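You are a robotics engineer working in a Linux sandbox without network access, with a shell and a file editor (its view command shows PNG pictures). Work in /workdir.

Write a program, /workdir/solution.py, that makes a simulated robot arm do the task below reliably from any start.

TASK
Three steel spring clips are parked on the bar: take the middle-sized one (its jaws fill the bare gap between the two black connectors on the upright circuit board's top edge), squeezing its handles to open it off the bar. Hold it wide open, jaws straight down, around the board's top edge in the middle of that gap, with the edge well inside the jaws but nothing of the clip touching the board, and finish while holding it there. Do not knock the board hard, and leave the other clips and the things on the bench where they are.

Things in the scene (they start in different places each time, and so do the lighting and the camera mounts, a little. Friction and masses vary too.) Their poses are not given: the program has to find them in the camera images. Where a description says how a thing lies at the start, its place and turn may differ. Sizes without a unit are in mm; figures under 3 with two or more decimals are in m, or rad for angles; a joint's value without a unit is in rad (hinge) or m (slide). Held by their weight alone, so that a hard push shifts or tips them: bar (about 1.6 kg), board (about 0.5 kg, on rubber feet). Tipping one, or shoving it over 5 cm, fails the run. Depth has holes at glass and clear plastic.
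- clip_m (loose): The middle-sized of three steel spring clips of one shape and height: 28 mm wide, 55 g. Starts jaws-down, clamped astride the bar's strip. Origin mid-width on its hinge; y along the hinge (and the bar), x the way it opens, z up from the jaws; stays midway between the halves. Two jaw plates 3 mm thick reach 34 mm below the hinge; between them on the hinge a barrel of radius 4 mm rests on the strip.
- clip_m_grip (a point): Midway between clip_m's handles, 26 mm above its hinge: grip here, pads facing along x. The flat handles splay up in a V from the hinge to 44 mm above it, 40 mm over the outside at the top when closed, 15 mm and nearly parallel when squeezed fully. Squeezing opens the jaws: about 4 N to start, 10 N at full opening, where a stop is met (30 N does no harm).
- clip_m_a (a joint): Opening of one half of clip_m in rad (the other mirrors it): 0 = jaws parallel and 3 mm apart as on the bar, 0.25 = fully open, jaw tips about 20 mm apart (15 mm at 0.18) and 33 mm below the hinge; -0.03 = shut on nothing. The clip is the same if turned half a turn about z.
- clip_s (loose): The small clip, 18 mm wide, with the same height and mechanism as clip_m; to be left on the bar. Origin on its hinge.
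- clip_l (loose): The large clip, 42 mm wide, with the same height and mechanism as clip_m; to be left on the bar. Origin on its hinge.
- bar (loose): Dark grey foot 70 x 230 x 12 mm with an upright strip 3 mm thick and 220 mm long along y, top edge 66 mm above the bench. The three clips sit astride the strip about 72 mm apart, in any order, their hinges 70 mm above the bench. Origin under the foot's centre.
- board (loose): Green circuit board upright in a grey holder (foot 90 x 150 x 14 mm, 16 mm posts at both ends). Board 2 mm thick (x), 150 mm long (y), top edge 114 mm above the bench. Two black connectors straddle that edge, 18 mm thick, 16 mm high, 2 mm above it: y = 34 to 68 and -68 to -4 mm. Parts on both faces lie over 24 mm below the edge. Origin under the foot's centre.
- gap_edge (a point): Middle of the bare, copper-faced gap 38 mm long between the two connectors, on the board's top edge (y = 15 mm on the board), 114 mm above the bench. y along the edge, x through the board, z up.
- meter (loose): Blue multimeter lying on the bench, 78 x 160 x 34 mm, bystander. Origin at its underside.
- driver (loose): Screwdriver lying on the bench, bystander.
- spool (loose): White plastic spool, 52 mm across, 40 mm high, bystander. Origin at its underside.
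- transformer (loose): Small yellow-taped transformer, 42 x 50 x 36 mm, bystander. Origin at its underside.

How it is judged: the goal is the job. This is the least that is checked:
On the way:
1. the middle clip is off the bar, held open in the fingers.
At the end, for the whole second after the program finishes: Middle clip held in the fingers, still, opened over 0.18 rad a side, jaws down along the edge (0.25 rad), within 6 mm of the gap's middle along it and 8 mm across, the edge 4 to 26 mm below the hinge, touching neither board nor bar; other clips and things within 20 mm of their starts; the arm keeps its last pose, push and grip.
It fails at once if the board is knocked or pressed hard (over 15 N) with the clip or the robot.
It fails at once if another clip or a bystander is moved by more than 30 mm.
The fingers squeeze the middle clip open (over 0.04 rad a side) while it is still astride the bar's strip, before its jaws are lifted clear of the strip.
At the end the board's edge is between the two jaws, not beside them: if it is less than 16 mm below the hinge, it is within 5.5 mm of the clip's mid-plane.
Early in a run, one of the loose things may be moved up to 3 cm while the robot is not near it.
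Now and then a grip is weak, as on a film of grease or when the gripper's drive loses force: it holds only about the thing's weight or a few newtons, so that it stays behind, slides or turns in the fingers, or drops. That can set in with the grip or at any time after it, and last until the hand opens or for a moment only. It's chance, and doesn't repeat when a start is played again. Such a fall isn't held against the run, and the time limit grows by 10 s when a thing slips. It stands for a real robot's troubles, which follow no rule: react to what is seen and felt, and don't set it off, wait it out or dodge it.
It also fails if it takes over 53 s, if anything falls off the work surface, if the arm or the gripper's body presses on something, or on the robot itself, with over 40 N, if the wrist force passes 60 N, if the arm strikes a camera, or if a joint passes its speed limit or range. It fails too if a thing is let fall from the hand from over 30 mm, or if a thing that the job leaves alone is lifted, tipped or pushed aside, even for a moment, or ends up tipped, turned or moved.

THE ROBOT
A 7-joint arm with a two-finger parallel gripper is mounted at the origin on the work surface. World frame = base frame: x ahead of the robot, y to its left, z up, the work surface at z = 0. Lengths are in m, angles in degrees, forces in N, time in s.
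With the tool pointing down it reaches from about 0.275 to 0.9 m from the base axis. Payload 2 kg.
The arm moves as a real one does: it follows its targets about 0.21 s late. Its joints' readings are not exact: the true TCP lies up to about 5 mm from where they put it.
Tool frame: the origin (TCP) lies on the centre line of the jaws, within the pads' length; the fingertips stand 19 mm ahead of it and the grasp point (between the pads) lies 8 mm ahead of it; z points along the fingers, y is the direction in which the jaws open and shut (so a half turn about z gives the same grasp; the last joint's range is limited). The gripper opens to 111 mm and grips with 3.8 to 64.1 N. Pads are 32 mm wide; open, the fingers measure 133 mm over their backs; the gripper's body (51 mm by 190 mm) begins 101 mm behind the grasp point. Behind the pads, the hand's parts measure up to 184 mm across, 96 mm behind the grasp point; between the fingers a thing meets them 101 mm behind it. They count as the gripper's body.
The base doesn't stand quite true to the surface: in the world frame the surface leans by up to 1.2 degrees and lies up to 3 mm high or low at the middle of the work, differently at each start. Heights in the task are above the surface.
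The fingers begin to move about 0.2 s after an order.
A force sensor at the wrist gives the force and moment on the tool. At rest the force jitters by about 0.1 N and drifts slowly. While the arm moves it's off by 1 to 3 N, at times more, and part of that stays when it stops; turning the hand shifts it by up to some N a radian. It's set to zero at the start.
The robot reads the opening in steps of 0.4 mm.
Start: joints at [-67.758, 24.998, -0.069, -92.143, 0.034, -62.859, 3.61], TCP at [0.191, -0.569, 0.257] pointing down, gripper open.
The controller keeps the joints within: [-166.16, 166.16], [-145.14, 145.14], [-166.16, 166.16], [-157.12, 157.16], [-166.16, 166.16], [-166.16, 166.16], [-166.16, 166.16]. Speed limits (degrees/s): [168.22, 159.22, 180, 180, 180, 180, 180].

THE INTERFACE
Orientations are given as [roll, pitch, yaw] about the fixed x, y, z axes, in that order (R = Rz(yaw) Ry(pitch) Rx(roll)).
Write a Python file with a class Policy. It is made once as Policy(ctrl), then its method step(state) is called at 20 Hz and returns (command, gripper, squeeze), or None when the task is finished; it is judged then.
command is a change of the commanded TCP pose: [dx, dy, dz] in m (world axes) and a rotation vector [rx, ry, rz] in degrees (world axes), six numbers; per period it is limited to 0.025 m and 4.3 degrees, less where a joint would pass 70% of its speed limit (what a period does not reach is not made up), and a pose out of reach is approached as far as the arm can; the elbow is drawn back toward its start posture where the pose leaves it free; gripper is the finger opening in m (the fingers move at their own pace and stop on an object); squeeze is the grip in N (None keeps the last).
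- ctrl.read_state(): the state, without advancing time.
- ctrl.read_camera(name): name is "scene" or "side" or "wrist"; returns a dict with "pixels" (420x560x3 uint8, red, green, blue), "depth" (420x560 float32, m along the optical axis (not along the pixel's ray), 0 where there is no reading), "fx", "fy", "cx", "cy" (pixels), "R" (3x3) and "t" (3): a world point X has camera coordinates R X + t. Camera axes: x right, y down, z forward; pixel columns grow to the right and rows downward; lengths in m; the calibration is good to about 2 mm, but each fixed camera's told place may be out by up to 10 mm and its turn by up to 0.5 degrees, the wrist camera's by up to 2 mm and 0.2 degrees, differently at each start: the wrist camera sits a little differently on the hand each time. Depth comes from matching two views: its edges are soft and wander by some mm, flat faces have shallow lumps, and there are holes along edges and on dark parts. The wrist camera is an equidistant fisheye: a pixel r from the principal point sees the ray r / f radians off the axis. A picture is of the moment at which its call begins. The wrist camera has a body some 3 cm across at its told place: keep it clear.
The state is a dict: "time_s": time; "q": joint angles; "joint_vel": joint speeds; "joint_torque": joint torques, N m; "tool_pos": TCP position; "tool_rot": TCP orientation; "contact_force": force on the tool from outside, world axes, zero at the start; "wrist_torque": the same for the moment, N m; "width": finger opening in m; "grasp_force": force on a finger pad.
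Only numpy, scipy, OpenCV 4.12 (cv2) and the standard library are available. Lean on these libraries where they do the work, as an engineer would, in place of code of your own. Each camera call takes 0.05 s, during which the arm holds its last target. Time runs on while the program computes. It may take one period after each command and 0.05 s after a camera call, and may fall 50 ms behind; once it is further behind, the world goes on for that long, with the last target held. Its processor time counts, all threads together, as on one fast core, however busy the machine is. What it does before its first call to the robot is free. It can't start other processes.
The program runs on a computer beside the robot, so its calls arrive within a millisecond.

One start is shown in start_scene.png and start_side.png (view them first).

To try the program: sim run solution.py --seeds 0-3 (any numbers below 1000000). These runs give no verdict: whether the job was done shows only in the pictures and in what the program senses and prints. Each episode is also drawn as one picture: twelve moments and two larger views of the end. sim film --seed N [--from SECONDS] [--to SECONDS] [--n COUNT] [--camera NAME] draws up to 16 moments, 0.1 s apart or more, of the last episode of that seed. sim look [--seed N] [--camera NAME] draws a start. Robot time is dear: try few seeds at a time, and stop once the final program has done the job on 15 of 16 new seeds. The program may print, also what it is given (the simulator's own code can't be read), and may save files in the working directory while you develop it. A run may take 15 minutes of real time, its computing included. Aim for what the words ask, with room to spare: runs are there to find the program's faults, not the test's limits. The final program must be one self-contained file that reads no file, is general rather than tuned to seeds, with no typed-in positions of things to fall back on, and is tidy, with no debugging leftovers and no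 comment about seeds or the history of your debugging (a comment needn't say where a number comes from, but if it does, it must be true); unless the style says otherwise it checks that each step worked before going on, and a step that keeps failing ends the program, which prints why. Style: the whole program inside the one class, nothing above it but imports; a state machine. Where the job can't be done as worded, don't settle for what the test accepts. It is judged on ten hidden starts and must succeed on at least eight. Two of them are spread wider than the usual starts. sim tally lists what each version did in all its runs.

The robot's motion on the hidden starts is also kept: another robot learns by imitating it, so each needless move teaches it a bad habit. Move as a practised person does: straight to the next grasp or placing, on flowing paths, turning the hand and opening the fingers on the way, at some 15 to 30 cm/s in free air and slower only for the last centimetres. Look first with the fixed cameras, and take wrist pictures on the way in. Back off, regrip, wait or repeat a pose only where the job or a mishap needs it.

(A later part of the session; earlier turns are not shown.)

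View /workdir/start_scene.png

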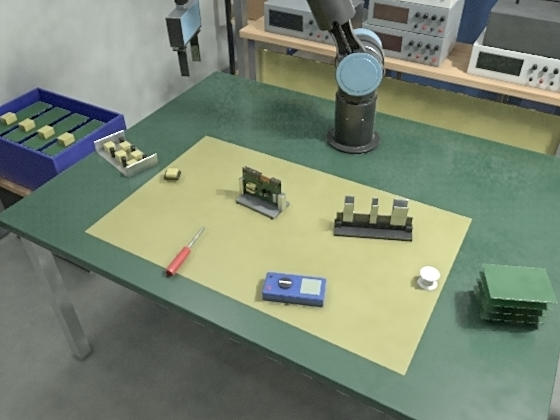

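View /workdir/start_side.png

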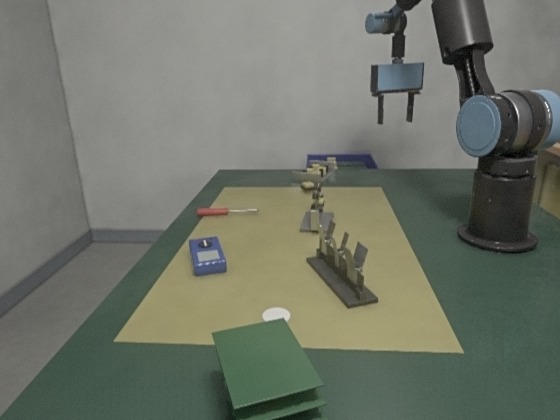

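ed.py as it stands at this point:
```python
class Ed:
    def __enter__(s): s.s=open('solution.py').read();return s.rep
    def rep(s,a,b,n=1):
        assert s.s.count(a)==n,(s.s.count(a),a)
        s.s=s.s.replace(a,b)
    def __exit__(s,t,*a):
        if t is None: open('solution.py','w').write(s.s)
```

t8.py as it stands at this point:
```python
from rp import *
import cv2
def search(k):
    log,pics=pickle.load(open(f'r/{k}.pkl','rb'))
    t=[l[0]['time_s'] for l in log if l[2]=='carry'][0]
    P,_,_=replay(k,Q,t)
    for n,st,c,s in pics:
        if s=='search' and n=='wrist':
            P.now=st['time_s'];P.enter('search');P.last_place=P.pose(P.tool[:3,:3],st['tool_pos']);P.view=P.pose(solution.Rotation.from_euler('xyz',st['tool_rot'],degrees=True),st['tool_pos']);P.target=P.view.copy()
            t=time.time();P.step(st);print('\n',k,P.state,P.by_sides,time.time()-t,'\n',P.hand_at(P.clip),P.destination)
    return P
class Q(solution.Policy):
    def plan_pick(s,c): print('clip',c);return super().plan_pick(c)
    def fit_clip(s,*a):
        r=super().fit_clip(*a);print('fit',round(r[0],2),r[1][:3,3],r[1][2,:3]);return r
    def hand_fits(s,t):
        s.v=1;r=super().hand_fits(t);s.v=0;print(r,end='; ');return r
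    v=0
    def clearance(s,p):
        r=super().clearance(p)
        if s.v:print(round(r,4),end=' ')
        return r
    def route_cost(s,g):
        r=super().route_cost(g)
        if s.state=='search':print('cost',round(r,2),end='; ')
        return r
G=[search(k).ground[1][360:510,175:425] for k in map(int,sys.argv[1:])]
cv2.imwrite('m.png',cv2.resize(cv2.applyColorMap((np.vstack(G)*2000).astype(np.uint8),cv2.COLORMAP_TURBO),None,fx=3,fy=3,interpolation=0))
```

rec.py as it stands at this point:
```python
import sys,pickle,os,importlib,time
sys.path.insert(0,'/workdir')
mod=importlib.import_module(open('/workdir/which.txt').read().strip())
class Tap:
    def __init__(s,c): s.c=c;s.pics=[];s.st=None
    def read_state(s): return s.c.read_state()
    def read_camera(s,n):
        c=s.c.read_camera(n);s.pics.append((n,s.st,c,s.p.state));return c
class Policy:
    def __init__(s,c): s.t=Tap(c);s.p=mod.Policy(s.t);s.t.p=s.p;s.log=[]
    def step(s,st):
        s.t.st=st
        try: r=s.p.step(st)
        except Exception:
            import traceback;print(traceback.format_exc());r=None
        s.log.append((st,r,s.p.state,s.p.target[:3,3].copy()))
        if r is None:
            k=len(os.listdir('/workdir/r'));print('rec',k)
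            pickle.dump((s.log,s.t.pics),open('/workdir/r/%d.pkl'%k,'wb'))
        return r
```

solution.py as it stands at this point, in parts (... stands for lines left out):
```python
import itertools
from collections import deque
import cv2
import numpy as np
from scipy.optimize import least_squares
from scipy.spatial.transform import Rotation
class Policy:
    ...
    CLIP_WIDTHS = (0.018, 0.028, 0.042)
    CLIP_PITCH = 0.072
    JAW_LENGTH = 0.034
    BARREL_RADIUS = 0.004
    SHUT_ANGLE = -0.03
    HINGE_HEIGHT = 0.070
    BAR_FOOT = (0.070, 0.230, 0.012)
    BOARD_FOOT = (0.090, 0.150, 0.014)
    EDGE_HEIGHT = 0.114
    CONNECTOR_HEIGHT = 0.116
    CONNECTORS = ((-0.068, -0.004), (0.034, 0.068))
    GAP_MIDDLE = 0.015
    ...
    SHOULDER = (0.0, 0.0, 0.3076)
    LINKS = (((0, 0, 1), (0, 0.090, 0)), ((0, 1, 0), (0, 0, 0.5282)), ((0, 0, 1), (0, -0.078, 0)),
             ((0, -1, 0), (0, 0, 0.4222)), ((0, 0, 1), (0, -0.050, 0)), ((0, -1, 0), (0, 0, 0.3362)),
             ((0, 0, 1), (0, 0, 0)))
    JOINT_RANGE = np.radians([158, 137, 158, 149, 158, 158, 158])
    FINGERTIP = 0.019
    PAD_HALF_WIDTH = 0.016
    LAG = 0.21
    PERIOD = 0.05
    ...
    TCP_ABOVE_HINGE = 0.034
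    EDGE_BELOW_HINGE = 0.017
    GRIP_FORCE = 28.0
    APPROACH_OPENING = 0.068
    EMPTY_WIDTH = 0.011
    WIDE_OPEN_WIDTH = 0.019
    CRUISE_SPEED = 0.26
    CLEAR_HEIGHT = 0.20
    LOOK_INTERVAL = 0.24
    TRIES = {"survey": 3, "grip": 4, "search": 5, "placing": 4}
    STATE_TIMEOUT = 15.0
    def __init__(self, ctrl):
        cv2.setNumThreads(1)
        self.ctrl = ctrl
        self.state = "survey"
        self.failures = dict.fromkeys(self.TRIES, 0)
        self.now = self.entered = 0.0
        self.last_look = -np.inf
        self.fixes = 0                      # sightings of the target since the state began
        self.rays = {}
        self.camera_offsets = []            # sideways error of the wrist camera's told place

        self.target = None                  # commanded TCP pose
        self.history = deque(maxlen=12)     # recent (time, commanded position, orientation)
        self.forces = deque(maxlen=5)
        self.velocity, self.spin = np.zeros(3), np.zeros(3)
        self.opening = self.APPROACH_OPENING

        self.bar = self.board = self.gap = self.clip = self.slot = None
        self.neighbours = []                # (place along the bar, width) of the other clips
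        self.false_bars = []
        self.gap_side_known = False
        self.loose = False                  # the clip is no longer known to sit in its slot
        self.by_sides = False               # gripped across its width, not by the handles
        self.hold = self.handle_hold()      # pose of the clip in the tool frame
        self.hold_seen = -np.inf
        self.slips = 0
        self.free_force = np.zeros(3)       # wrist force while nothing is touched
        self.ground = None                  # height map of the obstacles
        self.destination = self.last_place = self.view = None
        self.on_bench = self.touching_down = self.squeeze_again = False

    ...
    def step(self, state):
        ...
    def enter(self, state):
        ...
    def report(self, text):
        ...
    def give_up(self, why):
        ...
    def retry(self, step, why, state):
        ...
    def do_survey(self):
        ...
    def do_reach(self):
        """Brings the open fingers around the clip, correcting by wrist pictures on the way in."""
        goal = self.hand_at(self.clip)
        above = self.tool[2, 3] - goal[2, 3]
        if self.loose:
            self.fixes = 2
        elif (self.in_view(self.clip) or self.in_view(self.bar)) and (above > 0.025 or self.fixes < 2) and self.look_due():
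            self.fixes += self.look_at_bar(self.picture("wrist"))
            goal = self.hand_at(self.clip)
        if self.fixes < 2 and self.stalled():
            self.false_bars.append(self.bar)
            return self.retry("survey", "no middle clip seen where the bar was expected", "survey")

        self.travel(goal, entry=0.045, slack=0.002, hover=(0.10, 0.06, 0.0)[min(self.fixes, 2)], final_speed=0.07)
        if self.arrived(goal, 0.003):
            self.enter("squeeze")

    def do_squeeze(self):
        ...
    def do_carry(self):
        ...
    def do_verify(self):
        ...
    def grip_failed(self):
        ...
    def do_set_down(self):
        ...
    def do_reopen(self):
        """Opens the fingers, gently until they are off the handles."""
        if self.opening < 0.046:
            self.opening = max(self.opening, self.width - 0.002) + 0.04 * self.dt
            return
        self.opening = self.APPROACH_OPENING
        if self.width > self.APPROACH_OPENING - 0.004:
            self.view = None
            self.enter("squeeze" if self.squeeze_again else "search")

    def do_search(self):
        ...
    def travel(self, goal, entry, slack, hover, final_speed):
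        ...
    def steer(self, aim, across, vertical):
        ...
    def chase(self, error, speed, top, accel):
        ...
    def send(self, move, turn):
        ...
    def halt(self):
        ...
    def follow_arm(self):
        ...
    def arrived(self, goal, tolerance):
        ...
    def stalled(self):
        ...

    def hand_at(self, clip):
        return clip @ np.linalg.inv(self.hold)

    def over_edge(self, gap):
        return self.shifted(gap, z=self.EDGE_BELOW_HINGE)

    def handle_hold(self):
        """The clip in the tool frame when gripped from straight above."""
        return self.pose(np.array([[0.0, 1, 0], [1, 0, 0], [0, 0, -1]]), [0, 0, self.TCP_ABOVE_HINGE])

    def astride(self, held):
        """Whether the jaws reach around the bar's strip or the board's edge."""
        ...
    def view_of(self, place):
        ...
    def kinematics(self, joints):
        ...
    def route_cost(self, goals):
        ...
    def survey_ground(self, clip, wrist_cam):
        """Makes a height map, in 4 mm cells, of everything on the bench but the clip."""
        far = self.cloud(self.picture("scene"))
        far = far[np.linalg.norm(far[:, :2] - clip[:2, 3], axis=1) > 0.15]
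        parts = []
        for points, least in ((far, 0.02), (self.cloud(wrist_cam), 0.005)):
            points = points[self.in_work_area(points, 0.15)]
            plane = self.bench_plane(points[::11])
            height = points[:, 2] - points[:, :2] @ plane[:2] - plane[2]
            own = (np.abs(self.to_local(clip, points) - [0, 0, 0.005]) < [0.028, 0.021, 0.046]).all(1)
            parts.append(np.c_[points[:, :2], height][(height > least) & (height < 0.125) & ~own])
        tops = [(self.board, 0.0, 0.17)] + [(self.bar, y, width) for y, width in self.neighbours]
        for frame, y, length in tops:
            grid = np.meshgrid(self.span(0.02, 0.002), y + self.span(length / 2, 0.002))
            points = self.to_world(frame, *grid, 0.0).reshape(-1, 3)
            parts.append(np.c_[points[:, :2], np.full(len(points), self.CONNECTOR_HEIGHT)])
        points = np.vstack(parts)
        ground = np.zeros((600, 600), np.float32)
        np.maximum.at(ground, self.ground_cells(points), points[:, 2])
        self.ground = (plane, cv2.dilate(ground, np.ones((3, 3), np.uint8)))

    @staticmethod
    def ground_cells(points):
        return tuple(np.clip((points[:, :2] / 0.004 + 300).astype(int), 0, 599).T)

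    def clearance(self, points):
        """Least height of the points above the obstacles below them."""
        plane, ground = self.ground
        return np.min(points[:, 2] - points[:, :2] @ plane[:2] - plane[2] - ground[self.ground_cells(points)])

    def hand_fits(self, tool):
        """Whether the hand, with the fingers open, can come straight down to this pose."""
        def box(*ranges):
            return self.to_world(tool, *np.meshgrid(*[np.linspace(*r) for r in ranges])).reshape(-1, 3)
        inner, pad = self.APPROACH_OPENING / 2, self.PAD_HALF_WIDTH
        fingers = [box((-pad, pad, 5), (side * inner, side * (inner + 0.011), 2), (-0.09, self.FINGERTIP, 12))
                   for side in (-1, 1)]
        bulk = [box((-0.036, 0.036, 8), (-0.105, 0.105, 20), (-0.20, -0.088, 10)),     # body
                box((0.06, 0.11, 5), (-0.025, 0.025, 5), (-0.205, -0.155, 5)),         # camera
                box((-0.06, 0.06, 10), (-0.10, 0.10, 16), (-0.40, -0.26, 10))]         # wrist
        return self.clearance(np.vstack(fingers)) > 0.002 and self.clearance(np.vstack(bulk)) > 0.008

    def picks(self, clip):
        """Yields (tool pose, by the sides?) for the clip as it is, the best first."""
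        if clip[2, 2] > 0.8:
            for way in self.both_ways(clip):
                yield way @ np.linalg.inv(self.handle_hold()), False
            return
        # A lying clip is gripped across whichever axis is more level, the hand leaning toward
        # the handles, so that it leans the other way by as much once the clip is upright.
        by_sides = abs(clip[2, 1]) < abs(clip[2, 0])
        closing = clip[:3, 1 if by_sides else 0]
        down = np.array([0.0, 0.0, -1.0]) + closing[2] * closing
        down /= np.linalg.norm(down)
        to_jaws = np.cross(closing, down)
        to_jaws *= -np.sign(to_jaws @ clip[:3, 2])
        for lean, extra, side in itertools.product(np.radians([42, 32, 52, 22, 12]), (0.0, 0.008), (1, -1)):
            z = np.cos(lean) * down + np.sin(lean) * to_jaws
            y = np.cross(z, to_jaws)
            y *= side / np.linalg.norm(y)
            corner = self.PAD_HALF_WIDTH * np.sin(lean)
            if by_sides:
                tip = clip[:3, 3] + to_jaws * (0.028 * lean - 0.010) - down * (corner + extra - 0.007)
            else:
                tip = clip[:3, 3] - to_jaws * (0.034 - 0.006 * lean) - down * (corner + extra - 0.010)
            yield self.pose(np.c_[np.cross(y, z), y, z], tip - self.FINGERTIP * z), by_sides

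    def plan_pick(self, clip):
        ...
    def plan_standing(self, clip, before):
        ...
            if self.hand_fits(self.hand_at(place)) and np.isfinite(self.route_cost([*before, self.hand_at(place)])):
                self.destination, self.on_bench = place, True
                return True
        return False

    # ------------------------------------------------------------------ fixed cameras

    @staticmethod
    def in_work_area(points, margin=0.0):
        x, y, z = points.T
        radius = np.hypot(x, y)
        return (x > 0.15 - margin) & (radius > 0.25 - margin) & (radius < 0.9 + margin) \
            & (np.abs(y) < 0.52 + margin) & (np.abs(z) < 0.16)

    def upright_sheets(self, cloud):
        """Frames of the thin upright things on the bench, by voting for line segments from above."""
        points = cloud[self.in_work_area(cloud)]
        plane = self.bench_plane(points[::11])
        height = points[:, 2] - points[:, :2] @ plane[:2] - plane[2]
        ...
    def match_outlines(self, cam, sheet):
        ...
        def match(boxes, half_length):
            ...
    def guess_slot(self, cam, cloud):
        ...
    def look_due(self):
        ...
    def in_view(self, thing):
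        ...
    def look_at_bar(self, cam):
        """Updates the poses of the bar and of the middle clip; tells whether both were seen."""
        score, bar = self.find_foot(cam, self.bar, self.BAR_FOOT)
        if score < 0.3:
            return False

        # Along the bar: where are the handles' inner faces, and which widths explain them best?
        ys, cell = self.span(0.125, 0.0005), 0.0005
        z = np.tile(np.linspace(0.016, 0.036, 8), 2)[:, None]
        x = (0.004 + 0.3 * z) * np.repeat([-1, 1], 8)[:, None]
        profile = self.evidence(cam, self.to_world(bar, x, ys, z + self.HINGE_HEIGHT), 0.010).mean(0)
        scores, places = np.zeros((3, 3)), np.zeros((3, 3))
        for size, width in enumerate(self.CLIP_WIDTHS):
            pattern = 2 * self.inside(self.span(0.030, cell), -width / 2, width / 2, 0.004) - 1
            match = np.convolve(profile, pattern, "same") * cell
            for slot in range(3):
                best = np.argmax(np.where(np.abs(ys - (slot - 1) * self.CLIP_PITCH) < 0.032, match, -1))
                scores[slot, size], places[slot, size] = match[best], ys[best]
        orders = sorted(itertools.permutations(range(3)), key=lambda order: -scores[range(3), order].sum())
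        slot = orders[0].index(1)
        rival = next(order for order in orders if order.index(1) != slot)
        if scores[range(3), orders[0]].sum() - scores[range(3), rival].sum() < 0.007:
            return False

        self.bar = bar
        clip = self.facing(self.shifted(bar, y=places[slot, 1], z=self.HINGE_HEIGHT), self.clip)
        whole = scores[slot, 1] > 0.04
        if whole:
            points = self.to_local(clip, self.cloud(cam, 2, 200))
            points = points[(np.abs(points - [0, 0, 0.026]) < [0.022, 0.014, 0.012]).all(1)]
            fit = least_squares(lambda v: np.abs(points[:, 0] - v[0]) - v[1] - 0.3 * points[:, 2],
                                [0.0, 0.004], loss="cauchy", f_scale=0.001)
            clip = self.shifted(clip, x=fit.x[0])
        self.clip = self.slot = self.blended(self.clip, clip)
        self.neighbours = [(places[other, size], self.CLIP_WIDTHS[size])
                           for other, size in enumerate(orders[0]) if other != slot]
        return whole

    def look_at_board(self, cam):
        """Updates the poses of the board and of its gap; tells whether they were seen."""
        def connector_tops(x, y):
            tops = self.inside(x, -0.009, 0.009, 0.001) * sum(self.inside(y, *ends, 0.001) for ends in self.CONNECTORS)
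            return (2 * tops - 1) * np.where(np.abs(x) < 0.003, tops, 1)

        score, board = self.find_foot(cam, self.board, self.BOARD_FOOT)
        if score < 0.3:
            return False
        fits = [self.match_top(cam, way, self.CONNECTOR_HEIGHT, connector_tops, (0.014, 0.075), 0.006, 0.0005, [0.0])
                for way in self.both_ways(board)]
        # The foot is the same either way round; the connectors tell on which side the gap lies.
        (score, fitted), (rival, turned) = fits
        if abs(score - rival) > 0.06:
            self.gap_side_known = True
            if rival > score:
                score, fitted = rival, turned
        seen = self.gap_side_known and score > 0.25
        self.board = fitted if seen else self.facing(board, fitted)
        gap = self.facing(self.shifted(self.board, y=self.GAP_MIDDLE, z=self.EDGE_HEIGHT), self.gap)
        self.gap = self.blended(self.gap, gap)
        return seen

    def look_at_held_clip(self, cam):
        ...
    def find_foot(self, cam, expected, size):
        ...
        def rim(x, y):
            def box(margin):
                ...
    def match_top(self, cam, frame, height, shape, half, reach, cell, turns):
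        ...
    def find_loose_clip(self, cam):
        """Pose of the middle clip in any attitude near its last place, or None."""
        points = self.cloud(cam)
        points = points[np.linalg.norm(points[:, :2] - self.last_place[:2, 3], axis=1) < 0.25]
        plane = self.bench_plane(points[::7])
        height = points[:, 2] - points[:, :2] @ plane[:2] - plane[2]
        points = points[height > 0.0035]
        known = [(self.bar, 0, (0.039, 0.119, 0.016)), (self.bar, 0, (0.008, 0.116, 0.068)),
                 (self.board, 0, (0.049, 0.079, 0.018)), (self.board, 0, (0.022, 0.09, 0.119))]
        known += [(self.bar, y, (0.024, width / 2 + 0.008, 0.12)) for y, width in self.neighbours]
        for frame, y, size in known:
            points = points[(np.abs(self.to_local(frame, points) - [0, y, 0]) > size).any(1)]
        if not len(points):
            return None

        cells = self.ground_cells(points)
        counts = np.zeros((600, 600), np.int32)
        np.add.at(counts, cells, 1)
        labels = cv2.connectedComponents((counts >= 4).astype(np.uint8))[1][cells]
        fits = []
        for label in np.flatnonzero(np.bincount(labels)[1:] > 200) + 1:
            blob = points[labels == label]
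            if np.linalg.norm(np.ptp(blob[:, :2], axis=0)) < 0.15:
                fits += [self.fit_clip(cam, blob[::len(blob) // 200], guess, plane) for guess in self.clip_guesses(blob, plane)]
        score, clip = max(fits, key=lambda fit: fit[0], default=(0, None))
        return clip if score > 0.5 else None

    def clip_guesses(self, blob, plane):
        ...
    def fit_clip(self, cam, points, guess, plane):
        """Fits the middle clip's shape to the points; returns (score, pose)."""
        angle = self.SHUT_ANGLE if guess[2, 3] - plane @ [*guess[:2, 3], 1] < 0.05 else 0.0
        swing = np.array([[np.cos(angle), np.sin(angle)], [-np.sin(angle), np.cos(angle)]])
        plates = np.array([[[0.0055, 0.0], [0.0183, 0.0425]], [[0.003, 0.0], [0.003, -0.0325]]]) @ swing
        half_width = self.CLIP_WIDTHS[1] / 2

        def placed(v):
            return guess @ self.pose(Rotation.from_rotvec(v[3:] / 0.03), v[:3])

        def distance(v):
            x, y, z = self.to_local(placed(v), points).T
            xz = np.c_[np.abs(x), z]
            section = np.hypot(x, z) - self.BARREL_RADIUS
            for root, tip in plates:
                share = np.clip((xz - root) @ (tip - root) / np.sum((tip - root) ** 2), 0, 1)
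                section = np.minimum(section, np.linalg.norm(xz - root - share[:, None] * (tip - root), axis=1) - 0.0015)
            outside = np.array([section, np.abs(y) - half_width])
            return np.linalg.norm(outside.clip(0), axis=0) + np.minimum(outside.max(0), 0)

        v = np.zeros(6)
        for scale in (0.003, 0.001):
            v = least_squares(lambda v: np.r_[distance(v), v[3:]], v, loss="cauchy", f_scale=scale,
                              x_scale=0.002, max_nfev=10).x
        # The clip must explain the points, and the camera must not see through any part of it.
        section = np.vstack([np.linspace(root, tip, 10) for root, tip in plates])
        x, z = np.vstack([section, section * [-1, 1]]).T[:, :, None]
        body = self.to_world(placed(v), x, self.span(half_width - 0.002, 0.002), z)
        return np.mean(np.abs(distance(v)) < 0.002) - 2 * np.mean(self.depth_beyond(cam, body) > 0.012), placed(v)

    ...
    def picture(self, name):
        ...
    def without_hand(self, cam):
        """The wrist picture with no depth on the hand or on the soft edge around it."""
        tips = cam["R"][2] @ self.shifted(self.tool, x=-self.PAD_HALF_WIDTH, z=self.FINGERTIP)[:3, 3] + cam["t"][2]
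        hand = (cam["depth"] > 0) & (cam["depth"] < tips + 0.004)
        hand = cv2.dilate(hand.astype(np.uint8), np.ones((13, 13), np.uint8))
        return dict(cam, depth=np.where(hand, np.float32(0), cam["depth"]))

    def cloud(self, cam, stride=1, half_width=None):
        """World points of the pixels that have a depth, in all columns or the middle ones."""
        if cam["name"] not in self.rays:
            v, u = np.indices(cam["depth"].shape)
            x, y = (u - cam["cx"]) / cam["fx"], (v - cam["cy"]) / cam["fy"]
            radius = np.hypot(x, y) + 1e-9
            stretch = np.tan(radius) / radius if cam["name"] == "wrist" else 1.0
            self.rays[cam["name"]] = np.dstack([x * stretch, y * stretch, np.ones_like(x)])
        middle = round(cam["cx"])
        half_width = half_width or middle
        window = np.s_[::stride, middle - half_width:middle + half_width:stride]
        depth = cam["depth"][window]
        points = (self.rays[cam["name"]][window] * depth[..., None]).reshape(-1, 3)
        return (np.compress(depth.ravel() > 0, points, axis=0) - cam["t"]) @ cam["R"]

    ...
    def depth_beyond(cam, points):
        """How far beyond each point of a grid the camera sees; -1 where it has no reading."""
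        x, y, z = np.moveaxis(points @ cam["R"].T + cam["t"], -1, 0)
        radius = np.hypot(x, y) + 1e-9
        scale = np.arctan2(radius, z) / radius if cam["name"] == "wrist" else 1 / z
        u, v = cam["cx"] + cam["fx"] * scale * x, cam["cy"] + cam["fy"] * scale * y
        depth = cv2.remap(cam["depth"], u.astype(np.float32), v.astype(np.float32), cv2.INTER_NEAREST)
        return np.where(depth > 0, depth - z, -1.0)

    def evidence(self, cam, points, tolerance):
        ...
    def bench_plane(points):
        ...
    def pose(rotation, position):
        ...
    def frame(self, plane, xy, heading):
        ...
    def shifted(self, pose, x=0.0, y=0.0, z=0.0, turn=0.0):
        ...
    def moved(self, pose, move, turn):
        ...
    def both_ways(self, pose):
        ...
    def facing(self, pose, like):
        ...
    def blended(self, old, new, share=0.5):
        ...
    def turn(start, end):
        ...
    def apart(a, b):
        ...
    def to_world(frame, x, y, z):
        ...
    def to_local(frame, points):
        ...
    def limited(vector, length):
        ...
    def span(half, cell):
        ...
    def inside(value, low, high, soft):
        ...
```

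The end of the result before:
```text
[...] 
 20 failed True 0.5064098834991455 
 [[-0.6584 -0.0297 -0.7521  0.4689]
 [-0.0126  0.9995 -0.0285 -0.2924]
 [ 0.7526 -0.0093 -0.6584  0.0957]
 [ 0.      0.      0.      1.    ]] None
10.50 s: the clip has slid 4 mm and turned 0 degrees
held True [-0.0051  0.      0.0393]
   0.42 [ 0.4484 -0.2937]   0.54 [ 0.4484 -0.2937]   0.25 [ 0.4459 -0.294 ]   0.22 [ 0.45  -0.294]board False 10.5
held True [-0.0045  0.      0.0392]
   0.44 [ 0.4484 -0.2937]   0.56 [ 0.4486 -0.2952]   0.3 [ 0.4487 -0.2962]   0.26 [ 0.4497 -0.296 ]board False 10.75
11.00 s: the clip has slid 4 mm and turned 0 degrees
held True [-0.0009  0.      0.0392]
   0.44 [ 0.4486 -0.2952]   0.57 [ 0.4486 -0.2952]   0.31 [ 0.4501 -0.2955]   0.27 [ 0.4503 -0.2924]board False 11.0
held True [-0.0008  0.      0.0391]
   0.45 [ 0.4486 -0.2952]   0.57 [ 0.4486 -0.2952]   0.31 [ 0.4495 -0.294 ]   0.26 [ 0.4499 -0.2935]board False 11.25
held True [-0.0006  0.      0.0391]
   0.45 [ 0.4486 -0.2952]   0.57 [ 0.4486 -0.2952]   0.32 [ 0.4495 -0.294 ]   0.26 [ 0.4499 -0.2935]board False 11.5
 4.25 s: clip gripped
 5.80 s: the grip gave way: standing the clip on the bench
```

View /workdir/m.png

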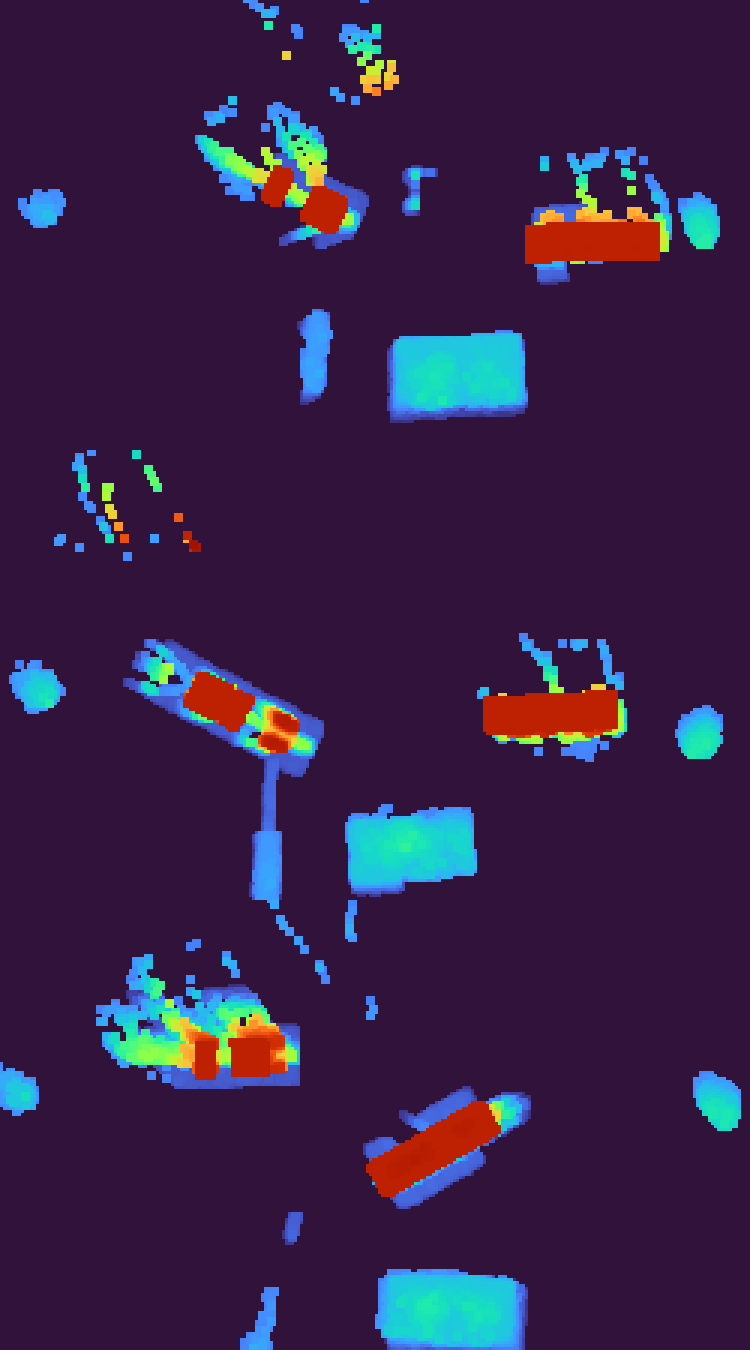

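```bash
cd /workdir; python3 - <<'E'
from ed import Ed
with Ed() as rep:
    rep('''        # The clip must explain the points, and the camera must not see through any part of it.
        section = np.vstack([np.linspace(root, tip, 10) for root, tip in plates])
        x, z = np.vstack([section, section * [-1, 1]]).T[:, :, None]
        body = self.to_world(placed(v), x, self.span(half_width - 0.002, 0.002), z)
        return np.mean(np.abs(distance(v)) < 0.002) - 2 * np.mean(self.depth_beyond(cam, body) > 0.012), placed(v)
''','''        # The clip must explain the points, lie above the bench, and be seen wherever it would show.
        section = np.vstack([np.linspace(root, tip, 60) for root, tip in plates])
        x, z = np.vstack([section, section * [-1, 1]]).T[:, :, None]
        body = self.to_world(placed(v), x, self.span(half_width - 0.001, 0.0006), z)
        sunk = np.max(body[..., :2] @ plane[:2] + plane[2] - body[..., 2])
        u, w, depth = self.project(cam, body)
        nearest_first = np.argsort(depth.ravel())
        _, front = np.unique((np.round(u) * 1000 + np.round(w)).ravel()[nearest_first], return_index=True)
        beyond = self.depth_beyond(cam, body).ravel()[nearest_first[front]]
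        confirmed = np.mean((beyond > -0.007) & (beyond < 0.012))
        return np.mean(np.abs(distance(v)) < 0.002) * confirmed * (sunk < 0.004), placed(v)
''')
    rep('''    @staticmethod
    def depth_beyond(cam, points):
        """How far beyond each point of a grid the camera sees; -1 where it has no reading."""
        x, y, z''','''    @staticmethod
    def project(cam, points):
        """Column, row and depth of world points."""
        x, y, z''')
    rep('''        u, v = cam["cx"] + cam["fx"] * scale * x, cam["cy"] + cam["fy"] * scale * y
''','''        return cam["cx"] + cam["fx"] * scale * x, cam["cy"] + cam["fy"] * scale * y, z

    def depth_beyond(self, cam, points):
        """How far beyond each point of a grid the camera sees; -1 where it has no reading."""
        u, v, z = self.project(cam, points)
''')
    rep('''        score, clip = max(fits, key=lambda fit: fit[0], default=(0, None))
        return clip if score > 0.5 else None
''','''        fits = [(score - self.apart(clip, self.last_place), clip) for score, clip in fits if score > 0.4]
        if not fits:
            return None
        clip = max(fits, key=lambda fit: fit[0])[1]
        if clip[2, 2] < np.cos(0.12):
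            return clip
        # It stands or is clamped upright: its handles are trusted more than its fitted tilt.
        upright = self.frame(plane, clip[:2, 3], np.arctan2(clip[1, 1], clip[0, 1]))
        upright[:3, 3] = self.shifted(clip, z=0.02)[:3, 3]
        return self.shifted(upright, z=-0.02)
''')
    rep('''        far = self.cloud(self.picture("scene"))''','''        far = self.cloud(self.without_edges(self.picture("scene")))''')
    rep('''(self.cloud(wrist_cam), 0.005)''','''(self.cloud(self.without_edges(wrist_cam)), 0.005)''')
    rep('''        tops = [(self.board, 0.0, 0.17)] + [(self.bar, y, width) for y, width in self.neighbours]
        for frame, y, length in tops:
            grid = np.meshgrid(self.span(0.02, 0.002), y + self.span(length / 2, 0.002))
            points = self.to_world(frame, *grid, 0.0).reshape(-1, 3)
            parts.append(np.c_[points[:, :2], np.full(len(points), self.CONNECTOR_HEIGHT)])
''','''        # Thin parts show badly in depth, so those of the bar and the board are drawn in.
        tops = [(self.board, 0.0, (0.010, 0.076, 0.116)), (self.board, 0.0, (0.018, 0.084, 0.08)),
                (self.bar, 0.0, (0.002, 0.110, 0.066))]
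        tops += [(self.bar, y, (0.020, width / 2, 0.114)) for y, width in self.neighbours]
        for frame, y, (half_x, half_y, top) in tops:
            grid = np.meshgrid(self.span(half_x, 0.002), y + self.span(half_y, 0.002))
            points = self.to_world(frame, *grid, 0.0).reshape(-1, 3)
            parts.append(np.c_[points[:, :2], np.full(len(points), top)])
''')
    rep('''    def cloud(self, cam''','''    @staticmethod
    def without_edges(cam):
        """The picture with no depth at steps, where readings hang in the air."""
        step = cv2.morphologyEx(cam["depth"], cv2.MORPH_GRADIENT, np.ones((3, 3), np.uint8))
        return dict(cam, depth=np.where(step > 0.014 * cam["depth"], np.float32(0), cam["depth"]))

    def cloud(self, cam''')
    rep('''best = np.argmax(np.where(np.abs(ys - (slot - 1) * self.CLIP_PITCH) < 0.032, match, -1))''','''astray = np.abs(ys - (slot - 1) * self.CLIP_PITCH)
                best = np.argmax(np.where(astray < 0.032, match - 0.02 * astray, -1))''')
    rep("abs(score - rival) > 0.06","abs(score - rival) > 0.04")
    rep("self.gap_side_known and score > 0.25","self.gap_side_known and score > 0.22")
    rep("np.radians([42, 32, 52, 22, 12])","np.radians([42, 32, 52, 22, 12, 2, -10])")
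    rep("corner = self.PAD_HALF_WIDTH * np.sin(lean)","corner = self.PAD_HALF_WIDTH * abs(np.sin(lean))")
    rep("inner, pad = self.APPROACH_OPENING / 2, self.PAD_HALF_WIDTH","inner, pad = self.approach_opening() / 2, self.PAD_HALF_WIDTH")
    rep('''    def handle_hold(self):''','''    def approach_opening(self):
        return 0.046 if self.by_sides else self.APPROACH_OPENING

    def handle_hold(self):''')
    rep('''        goal = self.hand_at(self.clip)
        above = self.tool''','''        self.opening = self.approach_opening()
        goal = self.hand_at(self.clip)
        above = self.tool''')
    rep('''        self.opening = self.APPROACH_OPENING
        if self.width > self.APPROACH_OPENING - 0.004:''','''        self.opening = self.approach_opening()
        if self.width > self.opening - 0.003:''')
    rep("if self.opening < 0.046:","if self.opening < 0.044:")
E
python3 t8.py 18 19 20
```

View /workdir/m.png

```text
 4.25 s: clip gripped
fit 0.07 [0.491  0.0783 0.0399] [-0.4505 -0.128   0.8835]
fit 0.77 [0.4965 0.0765 0.0405] [0.0374 0.0229 0.999 ]
fit 0.0 [ 0.685  -0.0747  0.0209] [-0.3597  0.9103 -0.2048]
fit 0.34 [ 0.6735 -0.0771  0.0274] [-0.9133  0.4054  0.0403]
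fit 0.0 [ 0.6814 -0.0763  0.0234] [ 0.2846  0.9208 -0.2666]
fit 0.0 [ 0.6898 -0.075   0.0238] [-0.7774 -0.6287 -0.0173]
clip [[ 0.9996  0.0214 -0.0196  0.4962]
 [-0.0216  0.9997 -0.0087  0.0762]
 [ 0.0194  0.0092  0.9998  0.0404]
 [ 0.      0.      0.      1.    ]]
0.0486 0.1556 True; cost 0.38; cost 1.13; cost 3.9; 0.0486 0.1212 True; cost inf; 11.51 s: clip found upright

 18 reach False 0.627941370010376 
 [[ 0.0214  0.9996  0.0196  0.4955]
 [ 0.9997 -0.0216  0.0087  0.0759]
 [ 0.0092  0.0194 -0.9998  0.0744]
 [ 0.      0.      0.      1.    ]] None
 4.45 s: clip gripped
fit 0.4 [ 0.5474 -0.2581  0.0682] [-0.0488  0.065   0.9967]
fit 0.08 [ 0.5486 -0.2575  0.0687] [ 0.2106 -0.0033  0.9776]
fit 0.73 [ 0.6181 -0.1259  0.0774] [0.0078 0.0397 0.9992]
fit 0.08 [ 0.6171 -0.1239  0.0845] [0.176  0.0619 0.9824]
fit 0.2 [0.7721 0.0073 0.041 ] [-0.746   0.6645  0.0443]
fit 0.32 [0.7647 0.0093 0.0354] [-0.9596  0.0473 -0.2774]
fit 0.38 [0.773  0.0034 0.0362] [ 0.9439  0.1575 -0.2903]
fit 0.36 [0.7689 0.0034 0.0355] [-0.9487 -0.1763 -0.2624]
fit 0.2 [0.7744 0.0055 0.0418] [ 0.7059  0.7069 -0.0449]
fit 0.0 [0.7778 0.0017 0.0356] [-0.9341 -0.1929 -0.3005]
fit 0.21 [0.7639 0.0149 0.0417] [-0.6583  0.7517 -0.0398]
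fit 0.36 [0.7567 0.0158 0.0353] [-0.9506  0.1024 -0.2931]
clip [[ 0.8813  0.4722 -0.0168  0.618 ]
 [-0.4724  0.8812 -0.0165 -0.1262]
 [ 0.007   0.0224  0.9997  0.0774]
 [ 0.      0.      0.      1.    ]]
0.0751 0.1309 True; cost 0.36; cost 1.06; cost 3.66; 0.0751 0.1309 True; cost inf;  6.05 s: clip found upright

 19 reach False 0.8049328327178955 
 [[ 0.4722  0.8813  0.0168  0.6174]
 [ 0.8812 -0.4724  0.0165 -0.1268]
 [ 0.0224  0.007  -0.9997  0.1114]
 [ 0.      0.      0.      1.    ]] None
 3.60 s: clip gripped
fit 0.14 [ 0.4426 -0.1273  0.0845] [ 0.3067 -0.2153  0.9271]
fit 0.47 [ 0.4447 -0.1263  0.0731] [-0.0361 -0.0072  0.9993]
fit 0.16 [0.545  0.0295 0.0351] [-0.3848  0.8704  0.307 ]
fit 0.67 [0.5436 0.0277 0.0271] [-0.8788 -0.0815  0.4702]
fit 0.18 [0.5416 0.0254 0.0342] [ 0.0034  0.9273 -0.3744]
fit 0.3 [0.5438 0.0303 0.0451] [-0.8956  0.0768 -0.4382]
clip [[ 0.3364 -0.8047  0.4892  0.5436]
 [ 0.3385  0.5881  0.7346  0.0277]
 [-0.8788 -0.0815  0.4702  0.0271]
 [ 0.      0.      0.      1.    ]]
-0.0758 False; -0.0758 False; -0.0678 False; -0.0678 False; -0.0727 False; -0.0727 False; -0.0648 False; -0.0648 False; -0.0743 False; -0.0743 False; -0.0663 False; -0.0663 False; -0.0795 False; -0.0795 False; -0.0715 False; -0.0715 False; -0.0881 False; -0.0881 False; -0.0802 False; -0.0802 False; -0.0987 False; -0.0987 False; -0.0907 False; -0.0907 False; -0.0945 False; -0.0945 False; -0.0865 False; -0.0865 False;  6.35 s: giving up: the clip lies where the fingers cannot take it

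 20 failed True 0.49324774742126465 
 [[-0.3287 -0.0297 -0.944   0.4669]
 [-0.001   0.9995 -0.0311 -0.2924]
 [ 0.9444 -0.0093 -0.3285  0.0985]
 [ 0.      0.      0.      1.    ]] None
```

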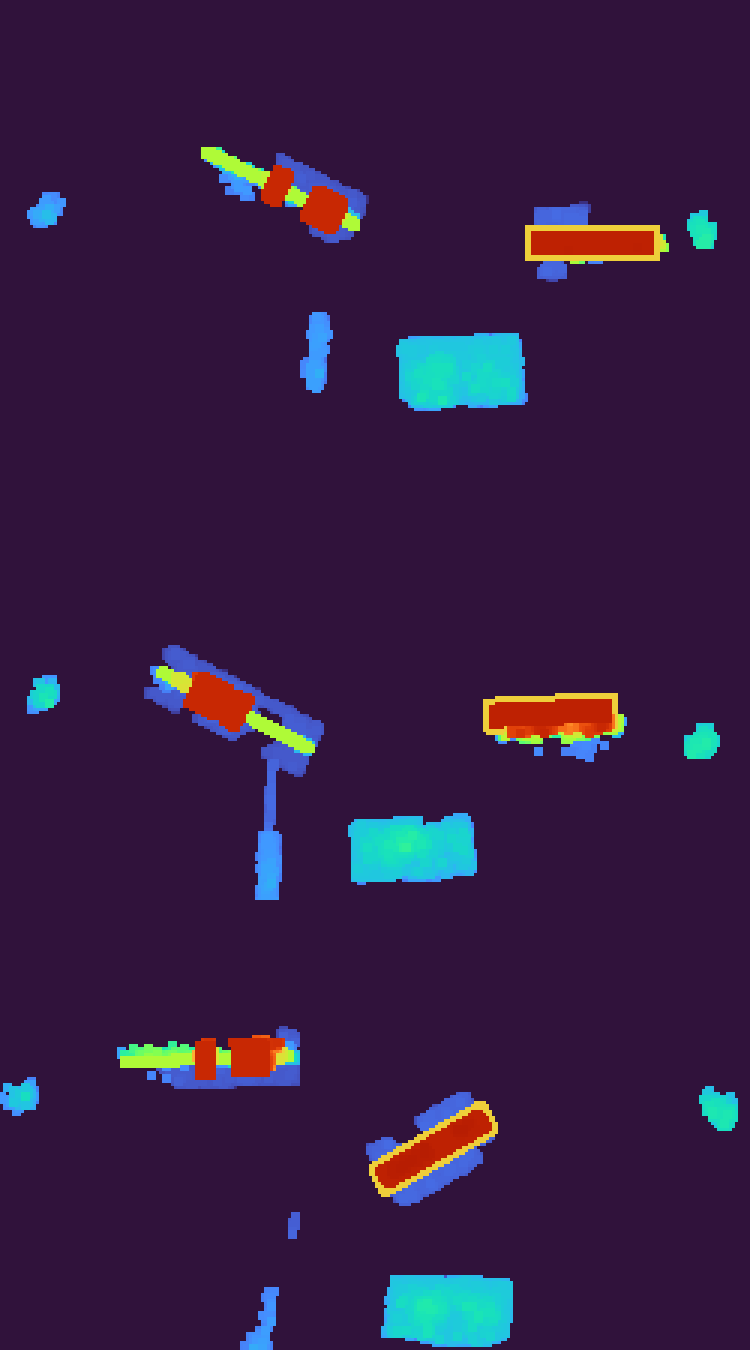

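```bash
cd /workdir; python3 - <<'E'
from ed import Ed
with Ed() as rep:
    rep('''astray = np.abs(ys - (slot - 1) * self.CLIP_PITCH)
                best = np.argmax(np.where(astray < 0.032, match - 0.02 * astray, -1))
                scores[slot, size], places[slot, size] = match[best], ys[best]''','''middle = (slot - 1) * self.CLIP_PITCH
                best = np.argmax(np.where(np.abs(ys - middle) < 0.032, match, -1))
                scores[slot, size] = match[best]
                places[slot, size] = ys[best] if match[best] > whole_score else middle''')
    rep("ys, cell = self.span(0.125, 0.0005), 0.0005","cell, whole_score = 0.0005, 0.04\n        ys = self.span(0.125, cell)")
    rep("scores[slot, 1] > 0.04","scores[slot, 1] > whole_score")
    rep("width / 2 + 0.008, 0.12","width / 2 + 0.012, 0.12")
    rep("if score > 0.4]","if score > 0.45]")
E
r(){ echo "$2" > mode.txt; sim run rec.py --seeds $1 | grep -v "^1 run"; }; r 17 weak0; r 18 "weak 1.5"; r 19 "open 0.0 0.2"; r 14 "open 1.5 0.2"; r 12 "open 1.7 0.2"
```

```text
seed 17: ran (13.15 s)
  peaks (forces smoothed over 0.04 s; joint_speed as a share of its limit): {'wrist_N': 14.81, 'joint_speed': 0.26}
  printed:
    inject weak0 5.15
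     6.40 s: grip failed at 33 mm and 4 N
     7.65 s: clip gripped
    11.80 s: holding the clip open around the edge; off by -0.4 mm across, -0.8 mm along, 0.0 mm in height; contact 0.4 N
    rec 21
seed 17 drawn, picture: /workdir/pics/film_31_17.png
seed 18: ran (19.6 s, 0.35 s of it while the program computed)
  peaks (forces smoothed over 0.04 s; joint_speed as a share of its limit): {'wrist_N': 21.42, 'joint_speed': 0.26}
  printed:
     4.25 s: clip gripped
    inject weak 5.75
     5.80 s: the grip gave way: standing the clip on the bench
    11.40 s: clip found upright
    13.72 s: clip gripped
    18.18 s: holding the clip open around the edge; off by 0.5 mm across, 0.6 mm along, -0.7 mm in height; contact 0.2 N
    rec 22
seed 18 drawn, picture: /workdir/pics/film_32_18.png
seed 19: ran (14.06 s, 0.11 s of it while the program computed)
  peaks (forces smoothed over 0.04 s; joint_speed as a share of its limit): {'wrist_N': 16.04, 'joint_speed': 0.16}
  printed:
     4.55 s: clip gripped
    inject open 4.55
     5.25 s: the clip has left the fingers
     6.15 s: clip found upright
     8.16 s: clip gripped
    12.71 s: holding the clip open around the edge; off by 0.4 mm across, 1.0 mm along, -0.1 mm in height; contact 0.4 N
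    rec 23
seed 19 drawn, picture: /workdir/pics/film_33_19.png
seed 14: ran (10.0 s)
  peaks (forces smoothed over 0.04 s; joint_speed as a share of its limit): {'wrist_N': 14.05, 'joint_speed': 0.17}
  printed:
     4.15 s: clip gripped
    inject open 5.65
     6.40 s: the clip has left the fingers
     7.60 s: clip not in view
     8.60 s: giving up: the clip lies where the fingers cannot take it
    rec 24
seed 14 drawn, picture: /workdir/pics/film_34_14.png
seed 12: ran (9.34 s, 0.09 s of it while the program computed)
  peaks (forces smoothed over 0.04 s; joint_speed as a share of its limit): {'wrist_N': 16.4, 'joint_speed': 0.23}
  printed:
     4.40 s: clip gripped
    inject open 6.15
     6.95 s: the clip has left the fingers
     7.85 s: giving up: the clip lies where the fingers cannot take it
    rec 25
seed 12 drawn, picture: /workdir/pics/film_35_12.png
```

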